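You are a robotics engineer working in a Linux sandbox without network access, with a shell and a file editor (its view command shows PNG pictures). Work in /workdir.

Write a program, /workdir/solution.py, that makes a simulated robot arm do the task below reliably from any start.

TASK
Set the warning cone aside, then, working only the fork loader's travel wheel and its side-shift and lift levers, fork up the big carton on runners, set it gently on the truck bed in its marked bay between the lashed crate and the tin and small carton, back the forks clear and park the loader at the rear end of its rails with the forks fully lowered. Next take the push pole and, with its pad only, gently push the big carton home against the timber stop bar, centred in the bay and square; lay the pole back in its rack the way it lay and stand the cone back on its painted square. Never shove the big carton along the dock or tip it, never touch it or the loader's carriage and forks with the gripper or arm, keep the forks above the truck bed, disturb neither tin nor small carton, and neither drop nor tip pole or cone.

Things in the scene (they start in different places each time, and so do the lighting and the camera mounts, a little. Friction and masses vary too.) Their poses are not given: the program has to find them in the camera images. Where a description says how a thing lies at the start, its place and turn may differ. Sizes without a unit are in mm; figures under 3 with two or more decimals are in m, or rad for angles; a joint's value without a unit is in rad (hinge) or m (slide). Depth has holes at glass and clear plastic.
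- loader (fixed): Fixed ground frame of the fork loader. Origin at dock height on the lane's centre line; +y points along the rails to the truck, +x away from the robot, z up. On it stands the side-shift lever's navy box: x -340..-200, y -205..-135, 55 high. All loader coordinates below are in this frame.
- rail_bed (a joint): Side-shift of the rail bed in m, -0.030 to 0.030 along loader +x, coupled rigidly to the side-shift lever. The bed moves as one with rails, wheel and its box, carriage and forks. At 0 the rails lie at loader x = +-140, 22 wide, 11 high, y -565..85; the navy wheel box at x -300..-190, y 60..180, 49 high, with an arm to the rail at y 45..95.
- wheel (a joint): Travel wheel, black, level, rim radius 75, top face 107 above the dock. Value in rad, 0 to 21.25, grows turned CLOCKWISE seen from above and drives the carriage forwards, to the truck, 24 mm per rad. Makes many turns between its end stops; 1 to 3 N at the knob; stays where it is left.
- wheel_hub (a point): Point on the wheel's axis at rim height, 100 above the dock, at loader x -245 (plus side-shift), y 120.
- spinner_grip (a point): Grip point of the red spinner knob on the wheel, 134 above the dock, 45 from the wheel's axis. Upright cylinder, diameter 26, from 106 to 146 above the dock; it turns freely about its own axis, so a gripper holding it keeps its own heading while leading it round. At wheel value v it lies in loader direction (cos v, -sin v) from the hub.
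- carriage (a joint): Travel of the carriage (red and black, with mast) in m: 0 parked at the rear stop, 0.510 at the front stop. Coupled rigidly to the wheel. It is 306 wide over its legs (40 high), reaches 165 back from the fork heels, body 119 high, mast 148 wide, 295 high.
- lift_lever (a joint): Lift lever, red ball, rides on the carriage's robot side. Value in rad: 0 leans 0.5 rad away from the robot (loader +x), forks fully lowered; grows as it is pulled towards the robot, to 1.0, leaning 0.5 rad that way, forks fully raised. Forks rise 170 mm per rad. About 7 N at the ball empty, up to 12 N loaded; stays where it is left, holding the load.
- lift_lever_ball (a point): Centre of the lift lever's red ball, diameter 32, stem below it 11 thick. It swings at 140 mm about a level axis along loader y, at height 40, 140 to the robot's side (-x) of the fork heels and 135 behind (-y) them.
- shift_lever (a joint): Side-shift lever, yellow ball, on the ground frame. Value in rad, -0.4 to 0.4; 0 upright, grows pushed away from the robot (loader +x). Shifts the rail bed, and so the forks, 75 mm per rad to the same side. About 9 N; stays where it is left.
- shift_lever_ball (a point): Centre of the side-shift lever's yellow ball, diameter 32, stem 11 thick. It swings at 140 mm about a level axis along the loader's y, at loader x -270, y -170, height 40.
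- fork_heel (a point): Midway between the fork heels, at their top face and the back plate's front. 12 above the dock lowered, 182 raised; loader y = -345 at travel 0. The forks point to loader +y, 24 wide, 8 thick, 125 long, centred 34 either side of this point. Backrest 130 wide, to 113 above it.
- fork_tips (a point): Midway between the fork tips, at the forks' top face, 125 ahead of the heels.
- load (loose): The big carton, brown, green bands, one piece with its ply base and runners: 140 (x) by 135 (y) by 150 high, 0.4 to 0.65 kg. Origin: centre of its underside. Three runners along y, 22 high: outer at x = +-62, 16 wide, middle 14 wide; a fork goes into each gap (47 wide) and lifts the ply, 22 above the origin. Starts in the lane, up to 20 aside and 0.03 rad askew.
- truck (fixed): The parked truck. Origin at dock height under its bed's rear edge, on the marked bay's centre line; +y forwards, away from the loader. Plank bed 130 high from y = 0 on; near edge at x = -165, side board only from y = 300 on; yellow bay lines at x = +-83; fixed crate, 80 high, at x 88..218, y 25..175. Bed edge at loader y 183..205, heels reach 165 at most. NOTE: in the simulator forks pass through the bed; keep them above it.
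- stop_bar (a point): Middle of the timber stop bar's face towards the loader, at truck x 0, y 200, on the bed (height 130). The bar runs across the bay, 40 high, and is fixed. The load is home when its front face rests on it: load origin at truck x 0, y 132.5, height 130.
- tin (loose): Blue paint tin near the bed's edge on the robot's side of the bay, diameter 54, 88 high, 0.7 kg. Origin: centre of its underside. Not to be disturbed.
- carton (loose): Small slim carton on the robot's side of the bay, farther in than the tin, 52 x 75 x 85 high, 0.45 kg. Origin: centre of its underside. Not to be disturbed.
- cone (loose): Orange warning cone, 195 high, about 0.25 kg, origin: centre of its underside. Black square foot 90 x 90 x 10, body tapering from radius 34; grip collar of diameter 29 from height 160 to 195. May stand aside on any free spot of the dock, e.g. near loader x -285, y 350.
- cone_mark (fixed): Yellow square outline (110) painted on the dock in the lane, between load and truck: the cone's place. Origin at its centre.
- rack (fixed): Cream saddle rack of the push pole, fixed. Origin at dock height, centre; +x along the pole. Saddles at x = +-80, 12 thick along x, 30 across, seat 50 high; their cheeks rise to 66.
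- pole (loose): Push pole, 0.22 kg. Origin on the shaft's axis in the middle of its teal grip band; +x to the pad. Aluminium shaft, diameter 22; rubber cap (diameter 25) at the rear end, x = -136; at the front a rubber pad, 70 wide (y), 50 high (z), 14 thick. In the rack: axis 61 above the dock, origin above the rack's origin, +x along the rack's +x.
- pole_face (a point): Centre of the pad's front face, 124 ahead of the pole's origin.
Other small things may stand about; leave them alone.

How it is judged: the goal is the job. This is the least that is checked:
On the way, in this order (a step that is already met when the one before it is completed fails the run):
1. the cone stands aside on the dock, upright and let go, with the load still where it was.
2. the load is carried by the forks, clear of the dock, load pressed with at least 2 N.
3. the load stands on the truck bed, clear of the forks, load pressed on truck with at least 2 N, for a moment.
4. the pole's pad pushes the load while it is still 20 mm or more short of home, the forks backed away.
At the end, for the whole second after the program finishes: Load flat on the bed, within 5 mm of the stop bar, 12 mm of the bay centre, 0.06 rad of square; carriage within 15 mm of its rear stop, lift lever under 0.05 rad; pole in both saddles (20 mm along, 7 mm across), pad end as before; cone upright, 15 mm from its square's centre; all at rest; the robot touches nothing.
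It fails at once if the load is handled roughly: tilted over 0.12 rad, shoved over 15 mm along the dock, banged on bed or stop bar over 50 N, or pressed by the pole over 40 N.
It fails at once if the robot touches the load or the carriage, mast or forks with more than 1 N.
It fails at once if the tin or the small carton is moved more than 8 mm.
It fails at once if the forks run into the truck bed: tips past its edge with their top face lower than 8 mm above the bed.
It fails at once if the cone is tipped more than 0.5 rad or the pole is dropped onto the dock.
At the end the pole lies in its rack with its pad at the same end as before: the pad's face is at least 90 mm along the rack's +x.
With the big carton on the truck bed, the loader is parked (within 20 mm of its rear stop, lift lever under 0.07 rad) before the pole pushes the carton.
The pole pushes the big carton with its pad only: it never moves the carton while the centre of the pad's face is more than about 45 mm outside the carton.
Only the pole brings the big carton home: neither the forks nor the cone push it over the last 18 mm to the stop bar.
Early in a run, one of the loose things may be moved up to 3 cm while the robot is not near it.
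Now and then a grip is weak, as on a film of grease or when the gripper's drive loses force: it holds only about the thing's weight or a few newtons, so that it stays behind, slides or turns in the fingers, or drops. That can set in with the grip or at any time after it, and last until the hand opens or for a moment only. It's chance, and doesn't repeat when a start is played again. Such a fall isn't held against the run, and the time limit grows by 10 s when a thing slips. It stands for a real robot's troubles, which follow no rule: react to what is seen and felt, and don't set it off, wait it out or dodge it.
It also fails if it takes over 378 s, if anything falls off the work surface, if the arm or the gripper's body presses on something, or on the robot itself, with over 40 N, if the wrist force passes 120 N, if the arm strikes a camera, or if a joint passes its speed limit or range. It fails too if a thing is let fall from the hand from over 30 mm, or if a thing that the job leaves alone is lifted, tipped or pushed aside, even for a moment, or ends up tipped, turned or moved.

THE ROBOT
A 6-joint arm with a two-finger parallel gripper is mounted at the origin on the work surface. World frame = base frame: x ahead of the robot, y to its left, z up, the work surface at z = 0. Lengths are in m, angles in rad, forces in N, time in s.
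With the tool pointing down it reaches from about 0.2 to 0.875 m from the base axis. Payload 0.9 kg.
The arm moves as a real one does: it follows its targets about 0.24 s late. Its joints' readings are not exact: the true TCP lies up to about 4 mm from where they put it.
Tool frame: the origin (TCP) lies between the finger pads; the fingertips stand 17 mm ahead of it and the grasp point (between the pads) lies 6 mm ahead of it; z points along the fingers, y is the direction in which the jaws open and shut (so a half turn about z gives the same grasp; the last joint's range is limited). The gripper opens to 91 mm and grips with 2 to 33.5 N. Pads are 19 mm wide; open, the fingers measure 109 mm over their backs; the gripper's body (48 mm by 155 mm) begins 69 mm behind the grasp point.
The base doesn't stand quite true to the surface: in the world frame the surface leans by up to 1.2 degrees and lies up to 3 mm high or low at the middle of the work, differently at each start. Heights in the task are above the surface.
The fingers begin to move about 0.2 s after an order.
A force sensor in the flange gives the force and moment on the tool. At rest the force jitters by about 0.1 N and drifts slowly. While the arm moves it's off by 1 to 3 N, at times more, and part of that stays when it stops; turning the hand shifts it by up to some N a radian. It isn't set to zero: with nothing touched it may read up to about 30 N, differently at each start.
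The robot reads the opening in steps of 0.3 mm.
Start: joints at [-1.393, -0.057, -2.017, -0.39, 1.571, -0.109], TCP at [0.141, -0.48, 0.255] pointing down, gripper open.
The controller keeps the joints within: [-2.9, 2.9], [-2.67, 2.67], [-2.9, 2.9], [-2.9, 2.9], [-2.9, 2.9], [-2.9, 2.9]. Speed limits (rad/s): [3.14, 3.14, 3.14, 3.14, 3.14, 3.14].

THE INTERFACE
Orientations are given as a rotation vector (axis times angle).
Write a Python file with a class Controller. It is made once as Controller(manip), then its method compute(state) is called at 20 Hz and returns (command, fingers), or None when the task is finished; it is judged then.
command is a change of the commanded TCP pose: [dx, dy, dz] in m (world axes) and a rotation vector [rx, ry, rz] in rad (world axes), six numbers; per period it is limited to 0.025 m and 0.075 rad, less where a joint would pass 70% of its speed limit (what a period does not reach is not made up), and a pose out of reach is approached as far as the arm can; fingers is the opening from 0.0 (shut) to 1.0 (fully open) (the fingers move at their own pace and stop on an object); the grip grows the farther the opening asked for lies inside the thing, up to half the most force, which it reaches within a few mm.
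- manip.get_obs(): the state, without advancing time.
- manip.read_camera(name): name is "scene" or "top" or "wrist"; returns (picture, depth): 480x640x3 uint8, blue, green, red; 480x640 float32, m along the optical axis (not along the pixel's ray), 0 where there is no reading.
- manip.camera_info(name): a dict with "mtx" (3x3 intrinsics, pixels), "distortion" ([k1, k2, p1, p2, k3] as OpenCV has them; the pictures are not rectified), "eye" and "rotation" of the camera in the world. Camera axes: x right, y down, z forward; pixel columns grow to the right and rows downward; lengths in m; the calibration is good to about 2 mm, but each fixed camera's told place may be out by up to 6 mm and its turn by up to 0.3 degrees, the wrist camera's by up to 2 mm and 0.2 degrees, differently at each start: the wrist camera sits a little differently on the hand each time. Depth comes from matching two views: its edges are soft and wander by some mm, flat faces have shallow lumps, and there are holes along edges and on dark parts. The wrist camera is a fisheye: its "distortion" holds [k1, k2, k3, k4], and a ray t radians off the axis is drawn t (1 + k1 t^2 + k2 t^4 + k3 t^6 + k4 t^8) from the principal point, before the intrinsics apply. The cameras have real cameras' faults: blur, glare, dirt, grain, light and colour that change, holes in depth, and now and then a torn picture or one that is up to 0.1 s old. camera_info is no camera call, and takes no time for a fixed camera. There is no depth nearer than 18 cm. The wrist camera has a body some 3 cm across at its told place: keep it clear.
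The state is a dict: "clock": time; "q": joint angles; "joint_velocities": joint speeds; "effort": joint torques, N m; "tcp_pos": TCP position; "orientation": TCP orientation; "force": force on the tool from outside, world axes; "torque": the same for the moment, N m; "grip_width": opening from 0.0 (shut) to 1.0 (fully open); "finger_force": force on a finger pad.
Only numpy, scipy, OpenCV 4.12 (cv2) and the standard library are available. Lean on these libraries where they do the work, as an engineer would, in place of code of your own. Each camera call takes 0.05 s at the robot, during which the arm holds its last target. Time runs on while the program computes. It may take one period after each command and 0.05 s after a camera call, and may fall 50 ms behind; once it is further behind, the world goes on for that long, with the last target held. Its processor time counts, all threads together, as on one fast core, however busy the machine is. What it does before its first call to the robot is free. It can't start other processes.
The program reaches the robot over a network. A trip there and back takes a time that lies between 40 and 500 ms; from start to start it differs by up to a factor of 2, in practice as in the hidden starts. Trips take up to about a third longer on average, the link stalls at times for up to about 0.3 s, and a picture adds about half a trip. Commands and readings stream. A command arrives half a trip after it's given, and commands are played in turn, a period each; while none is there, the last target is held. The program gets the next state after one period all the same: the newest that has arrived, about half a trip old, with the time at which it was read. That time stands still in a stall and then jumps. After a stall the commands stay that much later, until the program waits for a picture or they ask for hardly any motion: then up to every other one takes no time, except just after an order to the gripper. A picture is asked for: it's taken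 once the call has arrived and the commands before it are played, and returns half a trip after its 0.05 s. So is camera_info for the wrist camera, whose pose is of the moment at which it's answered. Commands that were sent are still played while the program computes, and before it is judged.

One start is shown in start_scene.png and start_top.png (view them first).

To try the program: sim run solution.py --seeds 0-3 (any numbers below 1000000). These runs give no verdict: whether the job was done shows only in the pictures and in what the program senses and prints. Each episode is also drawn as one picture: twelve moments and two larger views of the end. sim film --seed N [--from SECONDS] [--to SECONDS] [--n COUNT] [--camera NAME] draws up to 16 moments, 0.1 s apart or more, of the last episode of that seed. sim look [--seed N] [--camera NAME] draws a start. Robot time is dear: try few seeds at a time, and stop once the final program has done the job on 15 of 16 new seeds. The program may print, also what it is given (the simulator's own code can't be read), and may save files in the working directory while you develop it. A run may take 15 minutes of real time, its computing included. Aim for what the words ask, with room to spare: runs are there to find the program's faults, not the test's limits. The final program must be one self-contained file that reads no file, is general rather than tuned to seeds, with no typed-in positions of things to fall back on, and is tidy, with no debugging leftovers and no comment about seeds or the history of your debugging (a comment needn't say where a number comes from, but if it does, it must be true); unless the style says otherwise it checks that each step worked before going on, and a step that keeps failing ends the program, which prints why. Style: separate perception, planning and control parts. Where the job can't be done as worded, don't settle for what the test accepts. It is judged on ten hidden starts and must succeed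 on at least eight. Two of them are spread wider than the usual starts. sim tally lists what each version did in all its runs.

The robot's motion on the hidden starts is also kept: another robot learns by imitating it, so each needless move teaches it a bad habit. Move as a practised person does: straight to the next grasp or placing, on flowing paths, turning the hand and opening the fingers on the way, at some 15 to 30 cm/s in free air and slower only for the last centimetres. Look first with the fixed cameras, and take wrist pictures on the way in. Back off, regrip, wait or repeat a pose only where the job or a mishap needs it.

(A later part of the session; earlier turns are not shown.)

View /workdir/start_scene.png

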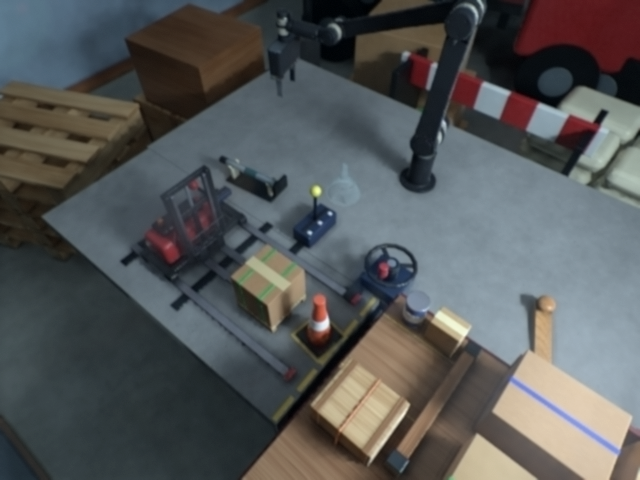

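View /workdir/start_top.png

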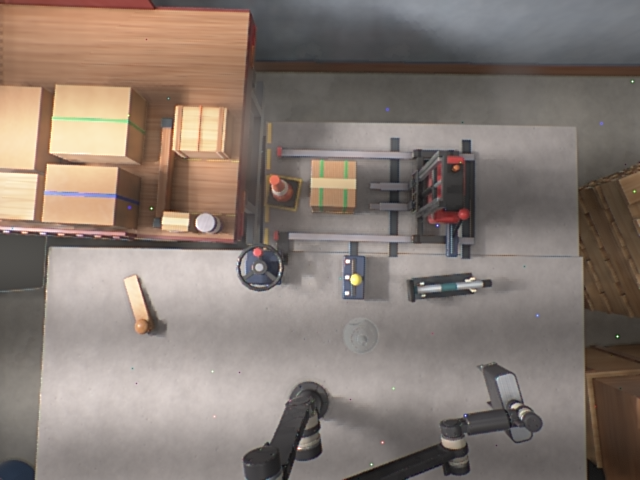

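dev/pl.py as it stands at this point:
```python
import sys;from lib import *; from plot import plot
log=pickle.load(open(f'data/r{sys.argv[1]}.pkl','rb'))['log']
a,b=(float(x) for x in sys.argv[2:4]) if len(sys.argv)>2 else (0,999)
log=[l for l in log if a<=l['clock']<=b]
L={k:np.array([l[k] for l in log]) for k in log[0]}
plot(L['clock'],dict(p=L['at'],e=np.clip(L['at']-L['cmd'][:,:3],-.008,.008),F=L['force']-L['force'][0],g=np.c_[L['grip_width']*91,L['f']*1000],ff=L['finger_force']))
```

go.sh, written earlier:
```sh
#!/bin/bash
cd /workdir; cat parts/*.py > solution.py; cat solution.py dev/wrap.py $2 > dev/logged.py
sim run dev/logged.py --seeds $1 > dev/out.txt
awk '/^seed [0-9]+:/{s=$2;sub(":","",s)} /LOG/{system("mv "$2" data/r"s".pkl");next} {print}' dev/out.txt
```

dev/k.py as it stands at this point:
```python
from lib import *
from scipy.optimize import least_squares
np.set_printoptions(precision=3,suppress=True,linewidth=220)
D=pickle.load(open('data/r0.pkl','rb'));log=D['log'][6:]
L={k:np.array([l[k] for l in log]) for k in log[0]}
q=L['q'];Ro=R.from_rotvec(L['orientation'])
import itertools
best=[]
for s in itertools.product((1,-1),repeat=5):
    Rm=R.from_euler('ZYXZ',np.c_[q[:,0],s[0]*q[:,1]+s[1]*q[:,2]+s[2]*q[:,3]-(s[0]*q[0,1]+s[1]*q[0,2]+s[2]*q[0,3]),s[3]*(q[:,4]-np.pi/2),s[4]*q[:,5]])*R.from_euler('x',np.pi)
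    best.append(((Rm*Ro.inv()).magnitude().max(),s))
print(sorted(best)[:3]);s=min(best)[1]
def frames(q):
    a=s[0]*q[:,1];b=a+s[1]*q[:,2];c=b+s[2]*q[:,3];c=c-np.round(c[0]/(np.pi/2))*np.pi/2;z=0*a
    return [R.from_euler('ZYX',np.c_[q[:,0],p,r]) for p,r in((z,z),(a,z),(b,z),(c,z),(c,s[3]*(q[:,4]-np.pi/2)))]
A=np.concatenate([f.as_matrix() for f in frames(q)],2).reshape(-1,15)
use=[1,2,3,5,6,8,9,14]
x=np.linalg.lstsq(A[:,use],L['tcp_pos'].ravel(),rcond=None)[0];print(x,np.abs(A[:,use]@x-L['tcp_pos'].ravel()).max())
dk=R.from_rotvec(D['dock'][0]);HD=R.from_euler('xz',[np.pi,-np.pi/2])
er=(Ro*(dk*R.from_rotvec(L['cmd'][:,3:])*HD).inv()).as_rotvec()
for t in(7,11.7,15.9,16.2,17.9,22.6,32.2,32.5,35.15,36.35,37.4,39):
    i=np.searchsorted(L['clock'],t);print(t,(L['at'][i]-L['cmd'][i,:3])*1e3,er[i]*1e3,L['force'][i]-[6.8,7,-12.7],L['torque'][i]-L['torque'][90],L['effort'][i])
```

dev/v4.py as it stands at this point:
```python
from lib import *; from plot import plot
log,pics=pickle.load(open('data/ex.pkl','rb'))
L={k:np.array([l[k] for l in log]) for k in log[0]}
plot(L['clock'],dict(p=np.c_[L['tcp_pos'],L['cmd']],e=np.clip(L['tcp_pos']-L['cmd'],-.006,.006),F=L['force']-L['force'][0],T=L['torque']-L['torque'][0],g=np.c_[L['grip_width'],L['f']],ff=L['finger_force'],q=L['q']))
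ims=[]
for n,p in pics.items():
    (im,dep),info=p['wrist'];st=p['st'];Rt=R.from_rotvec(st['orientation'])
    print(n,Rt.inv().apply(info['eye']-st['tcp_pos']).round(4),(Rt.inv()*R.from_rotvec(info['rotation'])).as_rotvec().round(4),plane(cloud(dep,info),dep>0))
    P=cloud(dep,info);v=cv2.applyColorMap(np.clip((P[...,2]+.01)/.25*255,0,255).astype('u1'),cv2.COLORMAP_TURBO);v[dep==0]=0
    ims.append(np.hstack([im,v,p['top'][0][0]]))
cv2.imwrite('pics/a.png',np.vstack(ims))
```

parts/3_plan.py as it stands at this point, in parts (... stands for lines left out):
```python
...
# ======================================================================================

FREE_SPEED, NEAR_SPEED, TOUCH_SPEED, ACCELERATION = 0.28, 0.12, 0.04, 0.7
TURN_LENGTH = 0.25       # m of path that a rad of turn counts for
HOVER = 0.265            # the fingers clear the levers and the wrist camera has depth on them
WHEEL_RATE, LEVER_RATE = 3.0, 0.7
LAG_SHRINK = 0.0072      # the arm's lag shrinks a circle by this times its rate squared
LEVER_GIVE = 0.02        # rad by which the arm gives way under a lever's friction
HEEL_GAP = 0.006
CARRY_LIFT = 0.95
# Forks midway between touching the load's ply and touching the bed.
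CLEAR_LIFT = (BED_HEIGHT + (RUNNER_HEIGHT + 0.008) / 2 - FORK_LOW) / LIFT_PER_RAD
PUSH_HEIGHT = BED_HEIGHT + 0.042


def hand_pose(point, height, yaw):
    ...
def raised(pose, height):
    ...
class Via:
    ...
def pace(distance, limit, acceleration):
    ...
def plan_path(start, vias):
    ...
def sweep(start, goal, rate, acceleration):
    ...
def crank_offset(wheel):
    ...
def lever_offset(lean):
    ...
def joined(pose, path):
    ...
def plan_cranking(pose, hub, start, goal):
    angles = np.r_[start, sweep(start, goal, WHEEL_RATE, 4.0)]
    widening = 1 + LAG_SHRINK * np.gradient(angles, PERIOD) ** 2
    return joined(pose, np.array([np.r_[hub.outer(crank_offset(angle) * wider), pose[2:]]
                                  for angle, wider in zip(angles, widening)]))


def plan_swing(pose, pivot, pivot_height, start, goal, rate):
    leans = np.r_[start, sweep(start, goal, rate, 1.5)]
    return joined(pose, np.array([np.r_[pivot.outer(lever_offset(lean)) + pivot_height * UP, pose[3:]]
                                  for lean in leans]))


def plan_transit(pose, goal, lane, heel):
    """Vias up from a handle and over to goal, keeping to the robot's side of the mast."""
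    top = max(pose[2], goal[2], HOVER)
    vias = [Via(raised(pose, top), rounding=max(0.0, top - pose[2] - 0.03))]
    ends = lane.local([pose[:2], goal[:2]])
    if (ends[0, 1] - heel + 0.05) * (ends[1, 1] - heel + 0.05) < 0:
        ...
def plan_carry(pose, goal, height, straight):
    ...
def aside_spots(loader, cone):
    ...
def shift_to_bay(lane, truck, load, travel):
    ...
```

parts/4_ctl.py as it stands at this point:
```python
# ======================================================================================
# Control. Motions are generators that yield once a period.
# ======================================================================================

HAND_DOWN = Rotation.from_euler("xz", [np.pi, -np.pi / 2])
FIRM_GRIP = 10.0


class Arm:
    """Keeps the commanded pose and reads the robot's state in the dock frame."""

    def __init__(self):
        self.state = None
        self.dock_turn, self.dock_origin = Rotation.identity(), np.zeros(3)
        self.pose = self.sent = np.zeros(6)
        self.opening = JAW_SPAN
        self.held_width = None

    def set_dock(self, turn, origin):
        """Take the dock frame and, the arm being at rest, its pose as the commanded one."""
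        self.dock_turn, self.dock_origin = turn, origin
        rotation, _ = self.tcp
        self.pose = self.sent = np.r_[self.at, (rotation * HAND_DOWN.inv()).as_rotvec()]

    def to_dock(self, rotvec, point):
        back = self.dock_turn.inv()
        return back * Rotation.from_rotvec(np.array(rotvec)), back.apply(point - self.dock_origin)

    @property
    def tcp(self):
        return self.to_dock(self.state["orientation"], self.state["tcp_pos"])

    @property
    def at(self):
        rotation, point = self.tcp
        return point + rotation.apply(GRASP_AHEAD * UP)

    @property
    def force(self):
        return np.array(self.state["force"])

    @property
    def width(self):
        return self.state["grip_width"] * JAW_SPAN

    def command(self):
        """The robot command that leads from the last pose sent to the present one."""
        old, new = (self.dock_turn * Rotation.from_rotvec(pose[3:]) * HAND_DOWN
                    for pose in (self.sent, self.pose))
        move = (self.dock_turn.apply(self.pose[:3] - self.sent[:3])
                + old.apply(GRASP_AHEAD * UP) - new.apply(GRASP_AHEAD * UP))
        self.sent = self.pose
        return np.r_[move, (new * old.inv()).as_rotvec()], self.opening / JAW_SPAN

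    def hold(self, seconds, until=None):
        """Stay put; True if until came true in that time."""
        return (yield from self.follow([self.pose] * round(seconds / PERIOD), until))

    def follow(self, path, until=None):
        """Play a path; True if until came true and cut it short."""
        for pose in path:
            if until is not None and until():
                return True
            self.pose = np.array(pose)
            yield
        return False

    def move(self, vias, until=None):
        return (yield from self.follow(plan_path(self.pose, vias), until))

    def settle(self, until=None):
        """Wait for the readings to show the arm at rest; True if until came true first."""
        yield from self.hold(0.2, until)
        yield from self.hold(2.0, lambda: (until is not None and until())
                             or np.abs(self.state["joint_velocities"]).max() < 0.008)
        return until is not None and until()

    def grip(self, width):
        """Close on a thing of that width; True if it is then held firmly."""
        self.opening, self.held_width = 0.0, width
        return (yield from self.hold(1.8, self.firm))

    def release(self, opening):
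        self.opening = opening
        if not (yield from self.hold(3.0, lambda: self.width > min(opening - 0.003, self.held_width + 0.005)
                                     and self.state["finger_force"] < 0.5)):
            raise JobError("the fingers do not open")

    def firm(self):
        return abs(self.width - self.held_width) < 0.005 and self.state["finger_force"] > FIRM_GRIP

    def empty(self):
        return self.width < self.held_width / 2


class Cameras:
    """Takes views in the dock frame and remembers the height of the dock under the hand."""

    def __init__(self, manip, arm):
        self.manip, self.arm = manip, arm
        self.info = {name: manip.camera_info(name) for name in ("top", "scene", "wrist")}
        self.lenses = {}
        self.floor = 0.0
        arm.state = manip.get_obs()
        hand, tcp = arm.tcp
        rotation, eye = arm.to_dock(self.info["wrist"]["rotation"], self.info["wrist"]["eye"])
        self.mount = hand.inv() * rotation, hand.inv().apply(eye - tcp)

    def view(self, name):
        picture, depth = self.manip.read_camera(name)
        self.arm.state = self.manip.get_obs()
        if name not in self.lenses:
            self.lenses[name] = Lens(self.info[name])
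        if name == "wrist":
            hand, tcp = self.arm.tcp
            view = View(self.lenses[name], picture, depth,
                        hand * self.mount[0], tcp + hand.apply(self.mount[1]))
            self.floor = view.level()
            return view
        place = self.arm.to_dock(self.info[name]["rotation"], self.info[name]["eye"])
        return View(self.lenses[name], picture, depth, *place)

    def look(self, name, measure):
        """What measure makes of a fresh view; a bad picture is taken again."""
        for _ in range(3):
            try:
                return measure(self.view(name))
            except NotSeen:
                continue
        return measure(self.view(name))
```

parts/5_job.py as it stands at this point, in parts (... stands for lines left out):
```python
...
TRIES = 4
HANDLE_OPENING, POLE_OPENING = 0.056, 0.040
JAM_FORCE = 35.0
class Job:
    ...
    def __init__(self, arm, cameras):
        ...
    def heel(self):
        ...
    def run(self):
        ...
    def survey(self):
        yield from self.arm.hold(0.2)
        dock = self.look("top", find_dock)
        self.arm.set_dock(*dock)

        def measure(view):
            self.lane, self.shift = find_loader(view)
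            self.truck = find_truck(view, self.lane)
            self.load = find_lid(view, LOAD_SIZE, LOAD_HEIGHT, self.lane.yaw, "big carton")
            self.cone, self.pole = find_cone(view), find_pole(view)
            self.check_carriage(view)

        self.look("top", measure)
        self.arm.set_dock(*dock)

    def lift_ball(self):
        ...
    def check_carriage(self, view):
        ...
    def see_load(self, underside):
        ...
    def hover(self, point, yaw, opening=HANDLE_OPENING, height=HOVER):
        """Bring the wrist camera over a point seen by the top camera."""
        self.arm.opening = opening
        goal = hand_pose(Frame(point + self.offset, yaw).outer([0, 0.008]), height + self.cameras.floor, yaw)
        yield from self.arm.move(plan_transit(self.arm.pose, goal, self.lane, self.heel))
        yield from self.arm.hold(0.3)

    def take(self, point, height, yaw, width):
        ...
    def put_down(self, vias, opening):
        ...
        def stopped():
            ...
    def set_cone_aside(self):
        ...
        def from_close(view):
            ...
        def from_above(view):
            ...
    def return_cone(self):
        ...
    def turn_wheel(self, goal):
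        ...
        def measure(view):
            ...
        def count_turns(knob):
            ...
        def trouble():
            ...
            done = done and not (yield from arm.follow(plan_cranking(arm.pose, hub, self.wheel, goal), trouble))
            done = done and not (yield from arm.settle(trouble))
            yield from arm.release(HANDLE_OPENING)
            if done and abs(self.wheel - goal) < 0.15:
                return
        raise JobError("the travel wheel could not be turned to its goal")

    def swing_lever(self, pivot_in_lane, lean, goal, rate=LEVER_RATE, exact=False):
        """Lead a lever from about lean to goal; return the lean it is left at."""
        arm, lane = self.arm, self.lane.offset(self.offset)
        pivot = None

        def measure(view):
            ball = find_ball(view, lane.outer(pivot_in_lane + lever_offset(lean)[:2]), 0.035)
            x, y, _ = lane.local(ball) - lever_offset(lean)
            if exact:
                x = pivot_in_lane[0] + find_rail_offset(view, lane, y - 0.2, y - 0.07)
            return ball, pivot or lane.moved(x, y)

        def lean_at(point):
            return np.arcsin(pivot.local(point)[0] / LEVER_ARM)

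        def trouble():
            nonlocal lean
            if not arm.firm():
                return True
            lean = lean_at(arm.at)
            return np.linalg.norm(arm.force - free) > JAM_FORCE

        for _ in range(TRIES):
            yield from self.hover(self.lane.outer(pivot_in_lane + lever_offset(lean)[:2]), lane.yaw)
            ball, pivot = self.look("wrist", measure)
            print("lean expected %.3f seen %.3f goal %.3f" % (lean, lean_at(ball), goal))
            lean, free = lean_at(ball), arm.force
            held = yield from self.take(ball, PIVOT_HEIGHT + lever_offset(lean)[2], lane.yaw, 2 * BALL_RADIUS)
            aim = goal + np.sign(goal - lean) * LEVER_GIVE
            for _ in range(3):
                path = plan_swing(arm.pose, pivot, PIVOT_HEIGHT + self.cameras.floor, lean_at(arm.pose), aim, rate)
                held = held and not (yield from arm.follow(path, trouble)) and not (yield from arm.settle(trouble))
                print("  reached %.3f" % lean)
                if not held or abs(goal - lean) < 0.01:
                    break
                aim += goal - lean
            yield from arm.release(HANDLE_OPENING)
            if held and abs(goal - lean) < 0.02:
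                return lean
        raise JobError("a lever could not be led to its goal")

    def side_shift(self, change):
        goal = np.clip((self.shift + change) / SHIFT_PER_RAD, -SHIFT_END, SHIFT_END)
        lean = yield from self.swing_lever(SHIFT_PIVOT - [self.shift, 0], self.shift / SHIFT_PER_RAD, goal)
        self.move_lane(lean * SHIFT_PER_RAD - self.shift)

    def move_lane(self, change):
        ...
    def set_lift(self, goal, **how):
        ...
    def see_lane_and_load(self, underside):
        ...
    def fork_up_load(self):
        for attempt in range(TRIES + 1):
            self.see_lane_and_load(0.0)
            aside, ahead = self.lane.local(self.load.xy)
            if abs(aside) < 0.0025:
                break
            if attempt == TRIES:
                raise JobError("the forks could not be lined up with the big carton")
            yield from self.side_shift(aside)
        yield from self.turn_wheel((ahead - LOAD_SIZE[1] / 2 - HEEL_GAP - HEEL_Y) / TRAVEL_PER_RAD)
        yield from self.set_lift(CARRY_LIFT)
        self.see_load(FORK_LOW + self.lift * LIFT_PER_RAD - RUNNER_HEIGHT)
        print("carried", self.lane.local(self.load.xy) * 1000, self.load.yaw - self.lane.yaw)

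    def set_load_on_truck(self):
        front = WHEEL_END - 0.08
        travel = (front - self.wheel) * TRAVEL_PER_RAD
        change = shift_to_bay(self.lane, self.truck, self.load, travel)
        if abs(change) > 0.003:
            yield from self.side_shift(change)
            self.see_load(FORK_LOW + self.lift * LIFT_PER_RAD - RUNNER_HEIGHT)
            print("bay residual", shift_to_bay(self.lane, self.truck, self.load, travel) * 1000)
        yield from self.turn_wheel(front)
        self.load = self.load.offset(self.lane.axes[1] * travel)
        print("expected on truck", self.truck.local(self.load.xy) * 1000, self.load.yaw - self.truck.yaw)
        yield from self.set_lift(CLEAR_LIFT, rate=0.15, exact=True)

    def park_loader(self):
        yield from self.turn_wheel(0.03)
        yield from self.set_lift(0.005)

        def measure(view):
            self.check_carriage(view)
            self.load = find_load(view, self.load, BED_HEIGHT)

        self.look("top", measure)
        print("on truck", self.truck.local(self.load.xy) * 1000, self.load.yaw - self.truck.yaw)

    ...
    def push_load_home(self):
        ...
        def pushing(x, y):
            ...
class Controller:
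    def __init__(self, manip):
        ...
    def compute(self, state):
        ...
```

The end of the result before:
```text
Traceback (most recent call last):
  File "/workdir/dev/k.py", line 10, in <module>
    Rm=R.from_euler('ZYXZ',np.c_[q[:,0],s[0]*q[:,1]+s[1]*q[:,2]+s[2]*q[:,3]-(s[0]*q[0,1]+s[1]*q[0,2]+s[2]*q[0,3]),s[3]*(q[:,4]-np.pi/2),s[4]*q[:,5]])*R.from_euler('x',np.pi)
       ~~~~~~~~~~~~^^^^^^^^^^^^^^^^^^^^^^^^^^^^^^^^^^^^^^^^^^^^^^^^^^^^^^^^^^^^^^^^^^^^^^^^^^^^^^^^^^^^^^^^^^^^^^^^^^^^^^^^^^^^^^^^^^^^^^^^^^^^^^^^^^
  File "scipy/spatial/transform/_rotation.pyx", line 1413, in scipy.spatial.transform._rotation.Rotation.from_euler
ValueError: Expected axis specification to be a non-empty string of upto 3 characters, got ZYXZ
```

```bash
cd /workdir; sed -i "s/from_euler('ZYXZ'/from_euler('ZYX'/; s/,s\[4\]\*q\[:,5\]\])\*R/])*R.from_euler('z',s[4]*q[:,5])*R/" dev/k.py; python3 dev/k.py
```

```text
[(np.float64(0.005247500540429187), (1, -1, 1, 1, -1)), (np.float64(0.05316571291133561), (1, -1, 1, -1, -1)), (np.float64(0.11751618411178015), (-1, 1, -1, 1, -1))]
[ 0.054  0.207 -0.     0.401  0.     0.396  0.154 -0.202] 1.2212453270876722e-15
7 [-0.559 -1.444  4.244] [-4.987  2.157 -1.053] [ 0.527 -0.69  -0.071] [-0.012  0.009 -0.001] [ -0.734 -13.282   8.161  -2.212  -0.036  -0.056]
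11.7 [ 1.049 -2.265  4.471] [-7.827 -4.178 -1.05 ] [-2.983  0.03   6.187] [0.109 0.659 0.011] [ 0.377 -1.081  6.133 -1.928  0.02   0.065]
15.9 [-0.382 -1.731  6.034] [-4.429  2.039 -1.278] [ 0.765 -0.091 -0.318] [ 0.004  0.006 -0.004] [-0.566 -5.865  7.941 -2.241 -0.071 -0.074]
16.2 [-0.822 -1.826  2.364] [-5.663  2.721 -2.532] [-5.537  3.047  7.205] [0.643 1.208 0.003] [-0.459 -4.922  7.602 -2.547 -0.048 -0.058]
17.9 [-2.882 -2.612  2.383] [-10.883   6.286   0.161] [-11.397   4.781  12.519] [1.039 2.63  0.061] [-0.084 -1.591  9.118 -3.375  0.19   0.13 ]
22.6 [-0.491 -1.421  3.296] [-4.945  1.761 -0.946] [ 0.205 -0.603  0.389] [-0.013  0.003 -0.005] [-0.684 -8.742  7.188 -2.197  0.025 -0.054]
32.2 [-0.506 -1.56   4.01 ] [-5.056  2.045 -1.11 ] [ 0.528 -0.491  0.218] [-0.006  0.004  0.003] [ -0.709 -13.95    8.134  -2.214  -0.06   -0.063]
32.5 [-5.512 -7.385  2.29 ] [-16.831  13.179  -5.816] [-6.868 -1.349  4.052] [-0.003  1.688 -0.017] [  3.117 -11.303   9.275  -3.118   1.096  -0.029]
35.15 [16.929 -0.488 22.231] [-16.953 -51.78    8.31 ] [10.772  2.291 17.891] [ 0.496 -2.487  0.053] [-5.135 -1.75  -4.107  2.475 -1.898 -0.054]
36.35 [18.322 -1.833 26.937] [-22.659 -59.78   10.904] [ 7.82   3.47  24.066] [ 0.713 -2.068  0.118] [-4.87   1.444 -5.665  2.744 -2.002 -0.014]
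37.4 [18.368 -2.455 27.691] [-24.161 -61.494  10.509] [ 7.365  3.329 25.425] [ 0.71  -2.014  0.117] [-4.723  2.206 -6.224  2.894 -2.014 -0.029]
39 [ 4.708 -0.14   6.719] [ -6.255 -14.805   4.976] [5.957 0.439 5.916] [ 0.149 -1.102  0.024] [-2.86  -6.505  3.216  0.162 -0.93  -0.038]
```

```bash
cd /workdir; cat >> dev/k.py <<'E'
def jac(qq):
    F=[f[0] for f in frames(np.array([qq,qq]))]
    p1=F[0].apply([0,x[0],x[1]]);p2=p1+F[1].apply([0,0,x[3]]);p3=p2+F[2].apply([0,0,x[5]]);p4=p3+F[3].apply([x[6],0,0]);p5=p4+F[4].apply([0,0,x[7]-.006])
    y=F[0].apply([0,1,0]);ax=[np.array([0,0,1.]),y,-y,y,F[3].apply([1,0,0]),F[4].apply([0,0,-1])]
    return np.array([np.r_[np.cross(a,p5-o),a] for a,o in zip(ax,[0*p1,p1,p2,p3,p4,p5])]).T
E=np.c_[L['at']-L['cmd'][:,:3],er];i0=np.searchsorted(L['clock'],32.2)
for t in(11.7,16.2,17.9,27.3,32.5,35.15,36.35,37.4,39):
    i=np.searchsorted(L['clock'],t);J=jac(q[i]);print(t,np.linalg.solve(J,E[i]-np.r_[-.0005,-.0016,.0018,E[i0,3:]])*1e3,J[:3].T@(L['force'][i]-L['force'][i0]),(L['effort'][i]-L['effort'][i0]))
E
python3 dev/k.py | tail -9; python3 dev/pl.py 0 31.5 38.5
```

View /workdir/pics/p.png

```text
11.7 [-0.117 -2.382  3.35  -0.872 -1.665 -0.182] [ 0.165 -2.115  1.479 -0.187 -0.012  0.   ] [ 1.086 12.87  -2.002  0.287  0.08   0.127]
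16.2 [-0.395 -1.427  0.589  2.316 -0.85   1.032] [ 0.487 -2.923  0.407  0.398  0.052  0.   ] [ 0.251  9.028 -0.533 -0.333  0.012  0.005]
17.9 [-1.067 -5.069 -2.582  3.619 -7.132 -2.29 ] [ 0.372 -5.412  0.356  0.842 -0.152  0.   ] [ 0.626 12.359  0.984 -1.16   0.25   0.193]
27.3 [-1.032 -0.348  0.217 -0.078 -2.266  0.04 ] [-2.081 -1.448  2.766 -1.109 -0.822  0.   ] [ 2.098  5.377 -3.736  1.209  1.059  0.012]
32.5 [ -6.095  -3.419  -2.362   4.863 -15.762  -1.234] [-2.755 -2.393 -0.453  0.672 -0.926  0.   ] [ 3.826  2.648  1.141 -0.904  1.156  0.034]
35.15 [ 11.005  -7.774  25.892 -17.401  20.824   2.514] [  4.41  -10.638  11.603  -4.252   1.78    0.   ] [ -4.426  12.2   -12.242   4.689  -1.838   0.009]
36.35 [ 10.73  -13.125  28.945 -18.472  21.638  -0.118] [  4.13  -13.994  13.317  -4.657   1.678   0.   ] [ -4.161  15.394 -13.8     4.959  -1.942   0.049]
37.4 [ 10.023 -14.053  29.036 -19.653  21.608  -0.385] [  3.923 -14.741  13.853  -4.83    1.608   0.   ] [ -4.013  16.157 -14.359   5.108  -1.954   0.034]
39 [ 4.195 -2.82   4.69  -6.801  8.952 -1.822] [ 2.022 -3.422  4.398 -1.681  0.835  0.   ] [-2.15   7.445 -4.919  2.377 -0.87   0.025]
```

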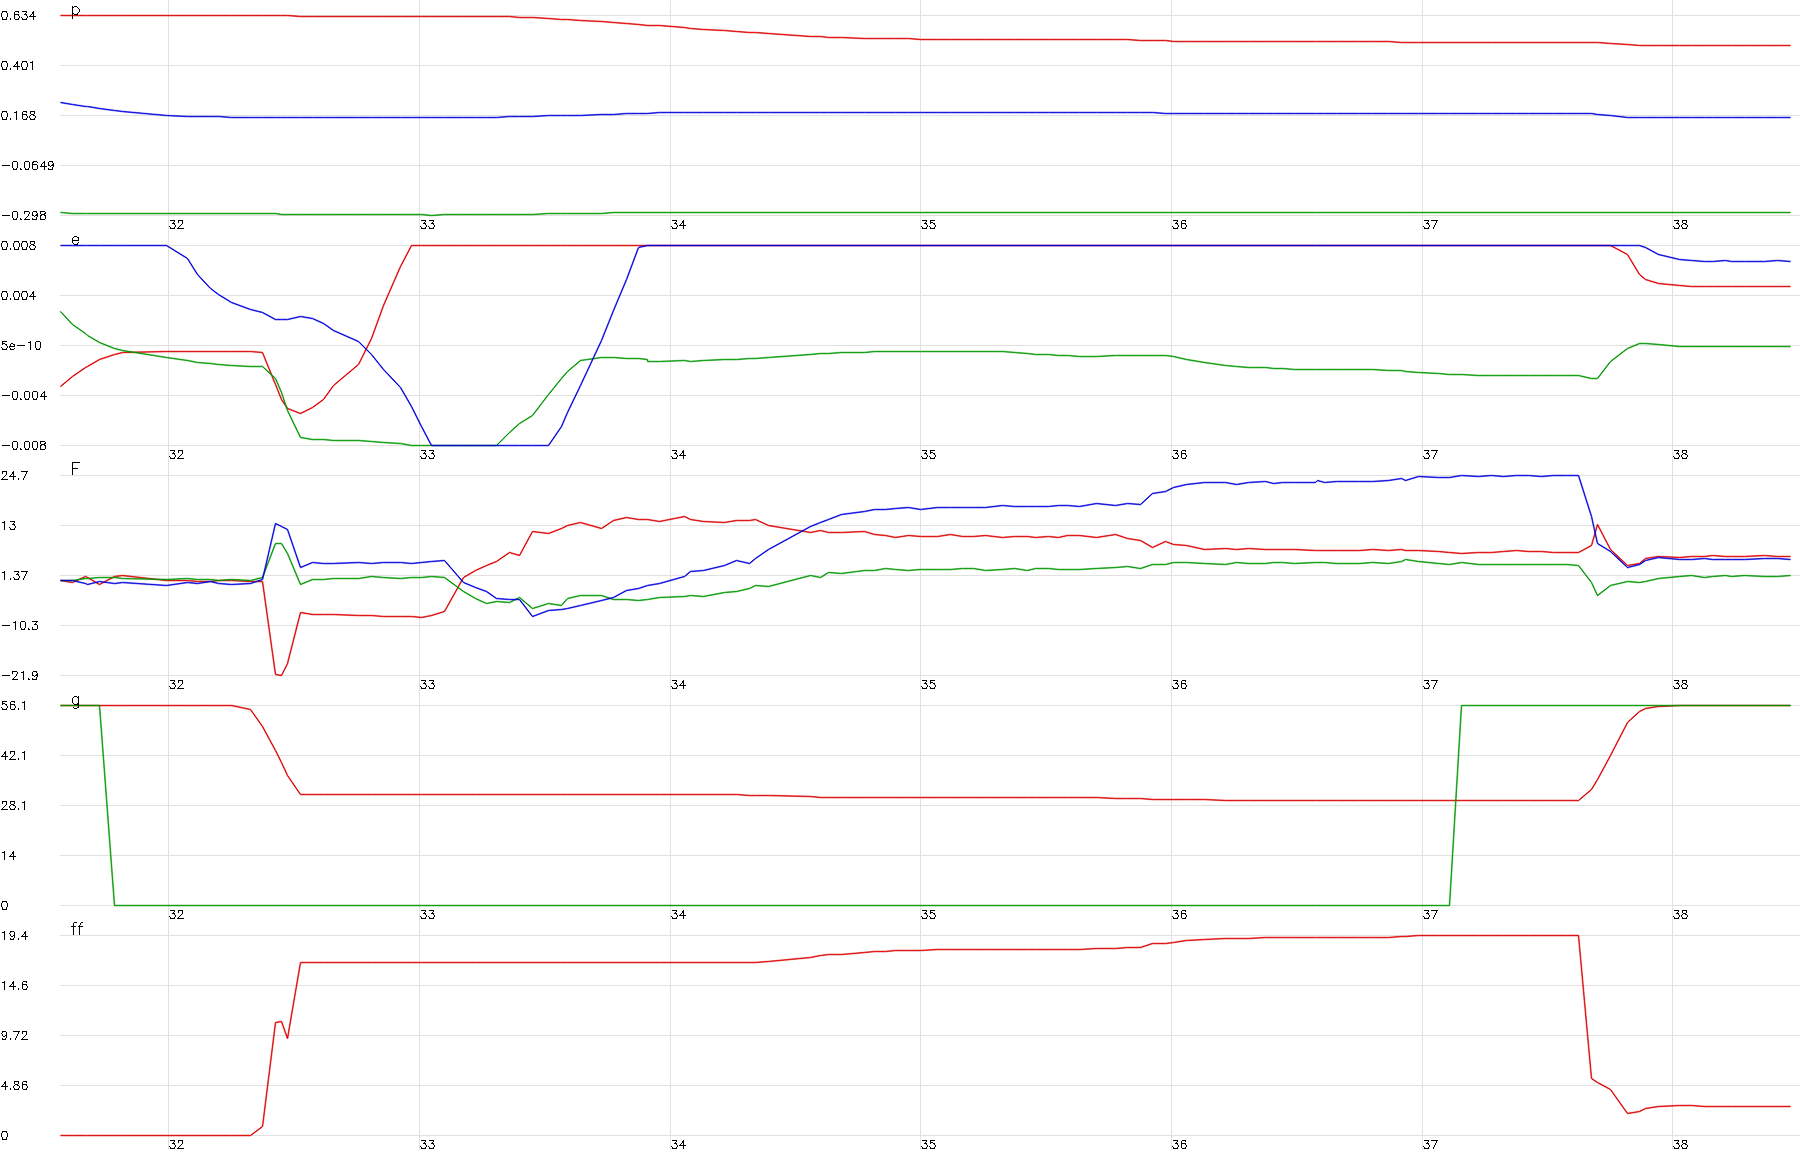

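```bash
cd /workdir; cat > dev/rp.py <<'E'
import sys,pickle;sys.path.insert(0,'/workdir')
import glob
exec(''.join(open(f).read() for f in sorted(glob.glob('/workdir/parts/*.py'))))
np.set_printoptions(precision=1,suppress=True,linewidth=220)
class Run:
    def __init__(s,seed):
        s.D=D=pickle.load(open(f'/workdir/data/r{seed}.pkl','rb'));s.st=D['st0'];s.arm=Arm();s.cams=Cameras(s,s.arm)
        s.arm.dock_turn,s.arm.dock_origin=Rotation.from_rotvec(D['dock'][0]),D['dock'][1];s.pics=D['pics']
        s.J={k:(Frame(*v) if isinstance(v,tuple) else v) for k,v in D['job'].items()}
        s.L={k:np.array([l[k] for l in D['log']]) for k in D['log'][0]}
    def camera_info(s,n): return s.D['info'][n]
    def get_obs(s): return s.st
    def read_camera(s,n): return s.pic
    def view(s,i):
        n,s.pic,s.st=s.pics[i];return s.cams.view(n)
    def list(s): print([(i,p[0],round(p[2]['clock'],1)) for i,p in enumerate(s.pics)])
def px(v,p): return v.lens.project((np.atleast_2d(p)-v.eye)@v.rotation)
E
cat > dev/t3.py <<'E'
from rp import *
r=Run(0);r.list();ims=[]
for i,p in enumerate(r.pics):
    if p[0]!='wrist':continue
    v=r.view(i);im=cv2.resize(r.pic[0],None,fx=3,fy=3);a=r.arm.at-r.cams.floor*UP;print(i,np.abs(r.st['joint_velocities']).max())
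    try: b=find_ball(v,a,.035);print(b*1e3,a*1e3);cv2.circle(im,(px(v,b)[0]*3+1).astype(int),int(3*248*.016/np.linalg.norm(b-v.eye)),(0,255,0))
    except NotSeen:pass
    for sg in(-1,1): cv2.circle(im,(px(v,a+r.arm.tcp[0].apply([0,sg*r.arm.width/2,.011]))[0]*3+1).astype(int),3,(0,255,255),-1)
    h=cv2.applyColorMap(np.clip(np.nan_to_num(v.height)/.25*255,0,255).astype('u1'),cv2.COLORMAP_TURBO)
    ims.append(np.vstack([im[600:1050,700:1150],cv2.resize(h,None,fx=3,fy=3)[600:1050,700:1150]]))
cv2.imwrite('pics/a.png',np.hstack(ims))
L=r.L;m=(L['clock']>32.1)&(L['clock']<32.7);print(np.c_[L['at']*1e3,L['grip_width']*91,L['force'],L['finger_force']][m])
E
python3 dev/t3.py; sim film --seed 0 --from 32.1 --to 32.8 --n 6 --camera wrist
```

View /workdir/pics/a.png

```text
[(0, 'top', 0.7), (1, 'top', 1.2), (2, 'top', 1.6), (3, 'wrist', 5.7), (4, 'top', 7.7), (5, 'top', 12.4), (6, 'top', 12.7), (7, 'wrist', 14.7), (8, 'top', 18.6), (9, 'wrist', 21.1), (10, 'wrist', 30.8)]
3 0.017006914031389254
[676.5  64.3 182. ] [676.3  66.1 274.8]
7 0.012078844076191243
[ 417.4 -158.8  180. ] [ 415.1 -148.8  266.1]
9 0.013404001155233937
10 0.05872851537916327
[ 634.7 -290.3  162.3] [ 622.  -281.7  268. ]
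[[ 634.1 -291.7  160.5   56.1    7.2    6.7  -12.5    0. ]
 [ 634.2 -291.8  159.5   56.1    7.1    6.7  -11.9    0. ]
 [ 634.2 -291.9  158.9   56.1    7.3    6.5  -12.5    0. ]
 [ 634.2 -291.9  158.4   56.1    7.5    6.6  -12.8    0. ]
 [ 634.1 -292.   157.8   54.8    7.2    6.5  -12.5    0. ]
 [ 634.1 -292.   157.5   50.1    7.2    7.1  -11.5    0.9]
 [ 631.5 -293.   156.9   43.5  -14.6   15.     1.6   11. ]
 [ 630.3 -294.1  156.9   40.   -14.6   15.     0.9   11. ]
 [ 629.6 -295.5  157.    36.4  -11.9   12.8    0.2    9.4]
 [ 629.2 -297.7  157.2   31.1   -0.1    5.7   -8.6   16.8]
 [ 629.4 -297.8  157.2   31.1   -0.6    6.8   -7.5   16.7]
 [ 629.4 -297.9  157.2   31.1   -0.6    6.8   -7.7   16.7]
 [ 629.4 -297.9  157.2   31.1   -0.5    7.    -7.8   16.8]]
picture: /workdir/pics/part_0_0.png
```

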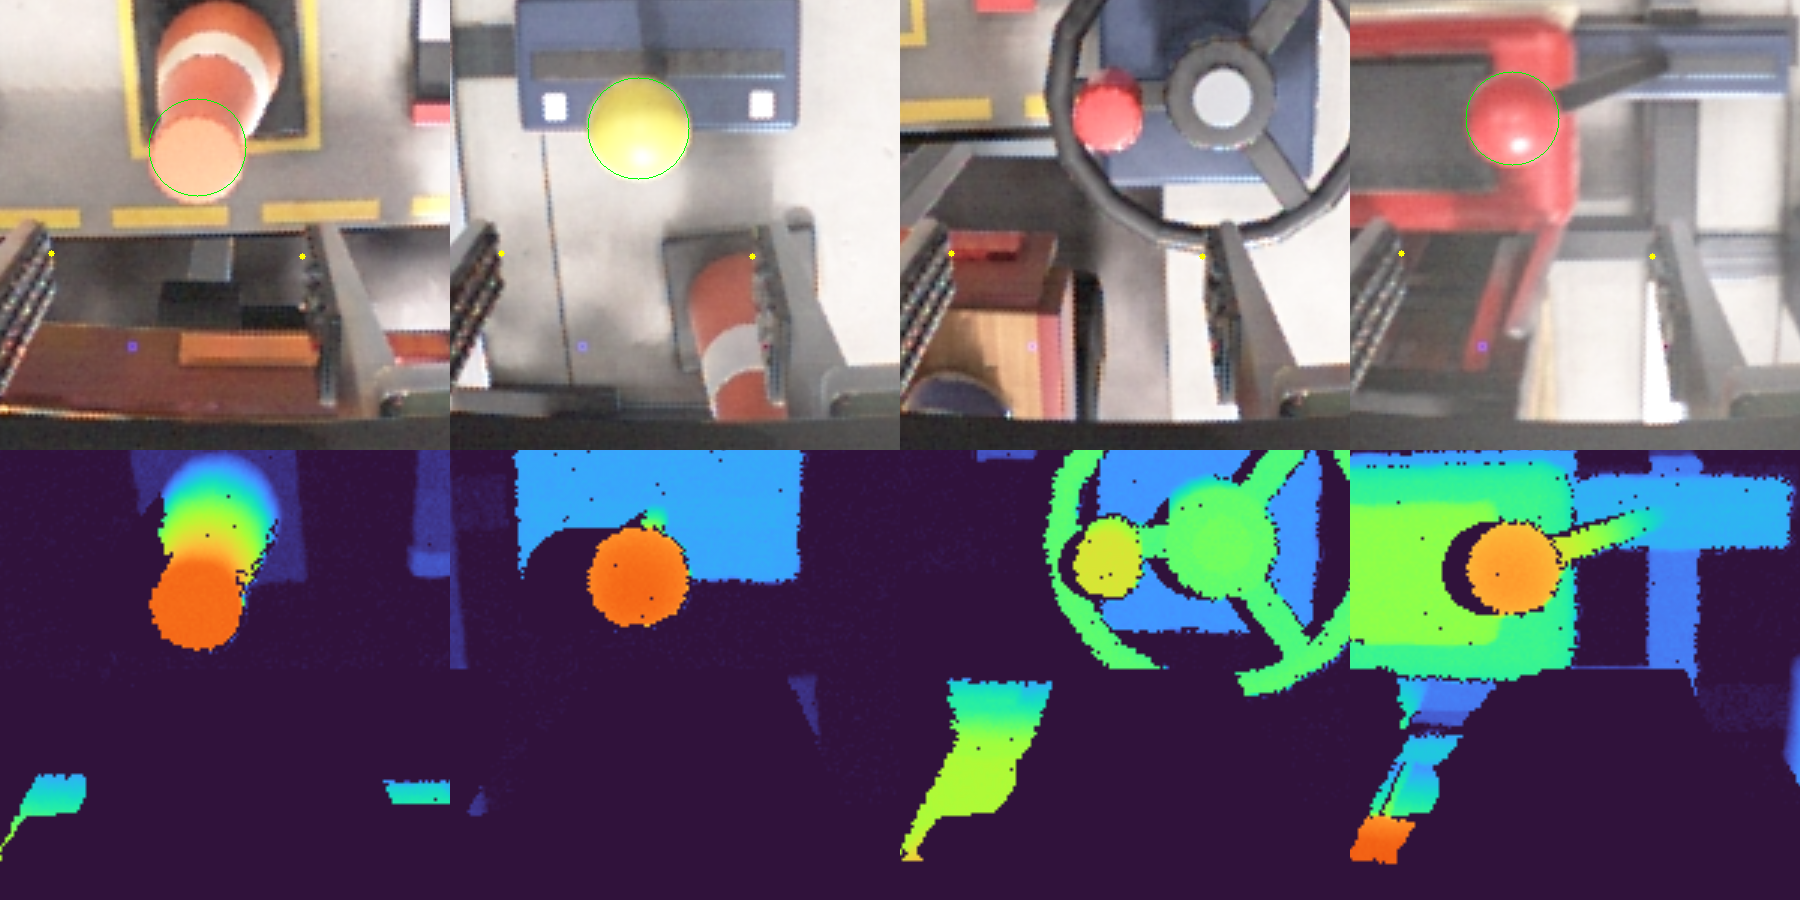

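```bash
cd /workdir; cat > dev/ed.py <<'E'
def ed(p,*pairs):
    p='/workdir/parts/'+p;s=open(p).read()
    for a,b in zip(pairs[::2],pairs[1::2]):
        assert s.count(a)==1,(s.count(a),a);s=s.replace(a,b)
    open(p,'w').write(s)
E
cd dev; python3 - <<'E'
from ed import ed
ed('3_plan.py',"LEVER_GIVE = 0.02        # rad by which the arm gives way under a lever's friction\n","",
'''def plan_swing(pose, pivot, pivot_height, start, goal, rate):
    leans = np.r_[start, sweep(start, goal, rate, 1.5)]
    return joined(pose, np.array([np.r_[pivot.outer(lever_offset(lean)) + pivot_height * UP, pose[3:]]
                                  for lean in leans]))
''','''def plan_swing(pose, pivot, pivot_height, start, goal, rate):
    """The path of a lever's ball and, for each pose, the direction in which the lever resists."""
    leans = np.r_[start, sweep(start, goal, rate, 1.5)]
    path = np.array([np.r_[pivot.outer(lever_offset(lean)) + pivot_height * UP, pose[3:]] for lean in leans])
    tangents = np.c_[np.outer(np.cos(leans), pivot.axes[0]), -np.sin(leans)]
    return joined(pose, path), np.sign(start - goal) * tangents
''')
ed('4_ctl.py','''FIRM_GRIP = 10.0
''','''FIRM_GRIP = 10.0
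JOINT_STIFFNESS = np.array([400.0, 1050.0, 465.0, 245.0, 78.0])  # N m / rad


def give_way(q, force):
    """The change of pose by which the arm's springy joints yield to a force at the grasp point."""
    base, upper, fore, wrist = (Rotation.from_euler("ZY", [q[0], pitch])
                                for pitch in (0, q[1], q[1] - q[2], q[1] - q[2] + q[3]))
    hand = wrist * Rotation.from_euler("z", q[4] - np.pi / 2)
    links = np.array([base.apply([0, 0.054, 0.207]), upper.apply(0.401 * UP), fore.apply(0.396 * UP),
                      wrist.apply(0.154 * UP), hand.apply([0.208, 0, 0])])
    side = base.apply([0, 1, 0])
    axes = np.array([UP, side, -side, side, wrist.apply(UP)])
    jacobian = np.c_[np.cross(axes, np.cumsum(links[::-1], axis=0)[::-1]), axes].T
    return jacobian @ (force @ jacobian[:3] / JOINT_STIFFNESS)
''',
'''        self.opening = JAW_SPAN
''','''        self.brace = np.zeros(3)  # the expected force on the hand, which the commands lean against
        self.opening = JAW_SPAN
''',
'''        old, new = (self.dock_turn * Rotation.from_rotvec(pose[3:]) * HAND_DOWN
                    for pose in (self.sent, self.pose))
        move = (self.dock_turn.apply(self.pose[:3] - self.sent[:3])''','''        target = self.pose - give_way(self.state["q"], self.brace)
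        old, new = (self.dock_turn * Rotation.from_rotvec(pose[3:]) * HAND_DOWN
                    for pose in (self.sent, target))
        move = (self.dock_turn.apply(target[:3] - self.sent[:3])''',
"        self.sent = self.pose\n","        self.sent = target\n",
'''    def move(self, vias''','''    def work(self, path, forces, until=None):
        """Follow a path against the force expected at each pose."""
        for pose, force in zip(path, forces):
            self.brace = self.brace + np.clip(force - self.brace, -2.5, 2.5)
            if (yield from self.follow([pose], until)):
                return True
        return False

    def relax(self):
        while self.brace.any():
            yield from self.work([self.pose], [np.zeros(3)])

    def move(self, vias''',
'''    def settle(self, until=None):''','''    def settle(self, until=None, rate=0.01):''',
".max() < 0.008)",".max() < rate)",
'''        self.opening = opening
        if not (yield from self.hold(3.0, lambda: self.width > min(opening - 0.003, self.held_width + 0.005)
                                     and self.state["finger_force"] < 0.5)):''','''        yield from self.relax()
        self.opening = opening
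        if not (yield from self.hold(3.0, lambda: self.width > self.held_width + 0.004)):''')
ed('5_job.py',"        yield from self.arm.hold(0.3)\n","        yield from self.arm.settle(rate=0.02)\n",
"        yield from self.arm.hold(0.2)\n","        yield from self.arm.follow([self.arm.pose + [0, 0, 0.0002, 0, 0, 0]])\n        yield from self.arm.hold(0.1)\n",
"goal, rate=LEVER_RATE, exact","goal, friction, rate=LEVER_RATE, exact",
"aim = goal + np.sign(goal - lean) * LEVER_GIVE","aim = goal",
"path = plan_swing","path, against = plan_swing",
"arm.follow(path, trouble)) and not","arm.work(path, friction * against, trouble)) and not",
'''"  reached %.3f" % lean)''','''"  reached %.3f" % lean, (arm.force - free) @ against[-1], arm.force - free)''',
"self.shift / SHIFT_PER_RAD, goal)","self.shift / SHIFT_PER_RAD, goal, 9.0)",
"set_lift(CARRY_LIFT)","set_lift(CARRY_LIFT, friction=12.0)","(CLEAR_LIFT, rate","(CLEAR_LIFT, friction=6.0, rate","set_lift(0.005)","set_lift(0.005, friction=6.0)")
E
cd ..; dev/go.sh 0; python3 dev/pl.py 0
```

View /workdir/pics/p.png

```text
seed 0: ran (118.85 s, 0.42 s of it while the program computed)
  peaks (forces smoothed over 0.04 s; joint_speed as a share of its limit): {'wrist_N': 24.95, 'joint_speed': 0.26}
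  printed:
    12.4 lane corr [0.3 0. ] -0.188 load [ 13.4 -88. ] 0.009
    15.1 lean expected -0.032 seen -0.032 goal 0.146
    18.4   reached 0.151 13.108 [-11.5   3.1  11.2]
    19.1 lane corr [-0.1 -0.2] -1.75 load [  0.2 -87.7] 0.016
    32.4 lean expected 0.500 seen 0.500 goal -0.450
    37.1   reached -0.416 16.047 [ 7.3  2.9 22. ]
    38.0   reached -0.456 15.476 [ 6.5  2.9 21.1]
    38.7 carried [  0.2 -92.5] 0.023
    41.0 lean expected 0.147 seen 0.147 goal -0.009
    44.3   reached 0.015 12.333 [12.3  0.2  4.9]
    45.1   reached -0.007 12.36 [12.2  0.1  5.7]
    45.9 bay residual -0.441
    57.5 expected on truck [ 0.4 29.4] 0.039
    59.3 lean expected -0.456 seen -0.465 goal -0.282
    63.3   reached -0.282 13.212 [-17.    0.2  11.2]
    80.9 lean expected -0.282 seen -0.282 goal 0.495
    85.1   reached 0.483 14.163 [-9.8  2.5 11.4]
    85.7   reached 0.494 14.621 [-10.3   2.7  11.4]
    86.4 on truck [ 0.4 31.5] 0.031
    90.0 pole in rack [4.5 1. ] -0.0
    100.7 push [  1.  -57.1 165.1] [ 0.4 -6.5  0.6]
    105.9 home [  2.8 132.2] 0.002
    116.8 cone off [-0.2  2. ]
seed 0 drawn, picture: /workdir/pics/film_13_0.png
1 run
```

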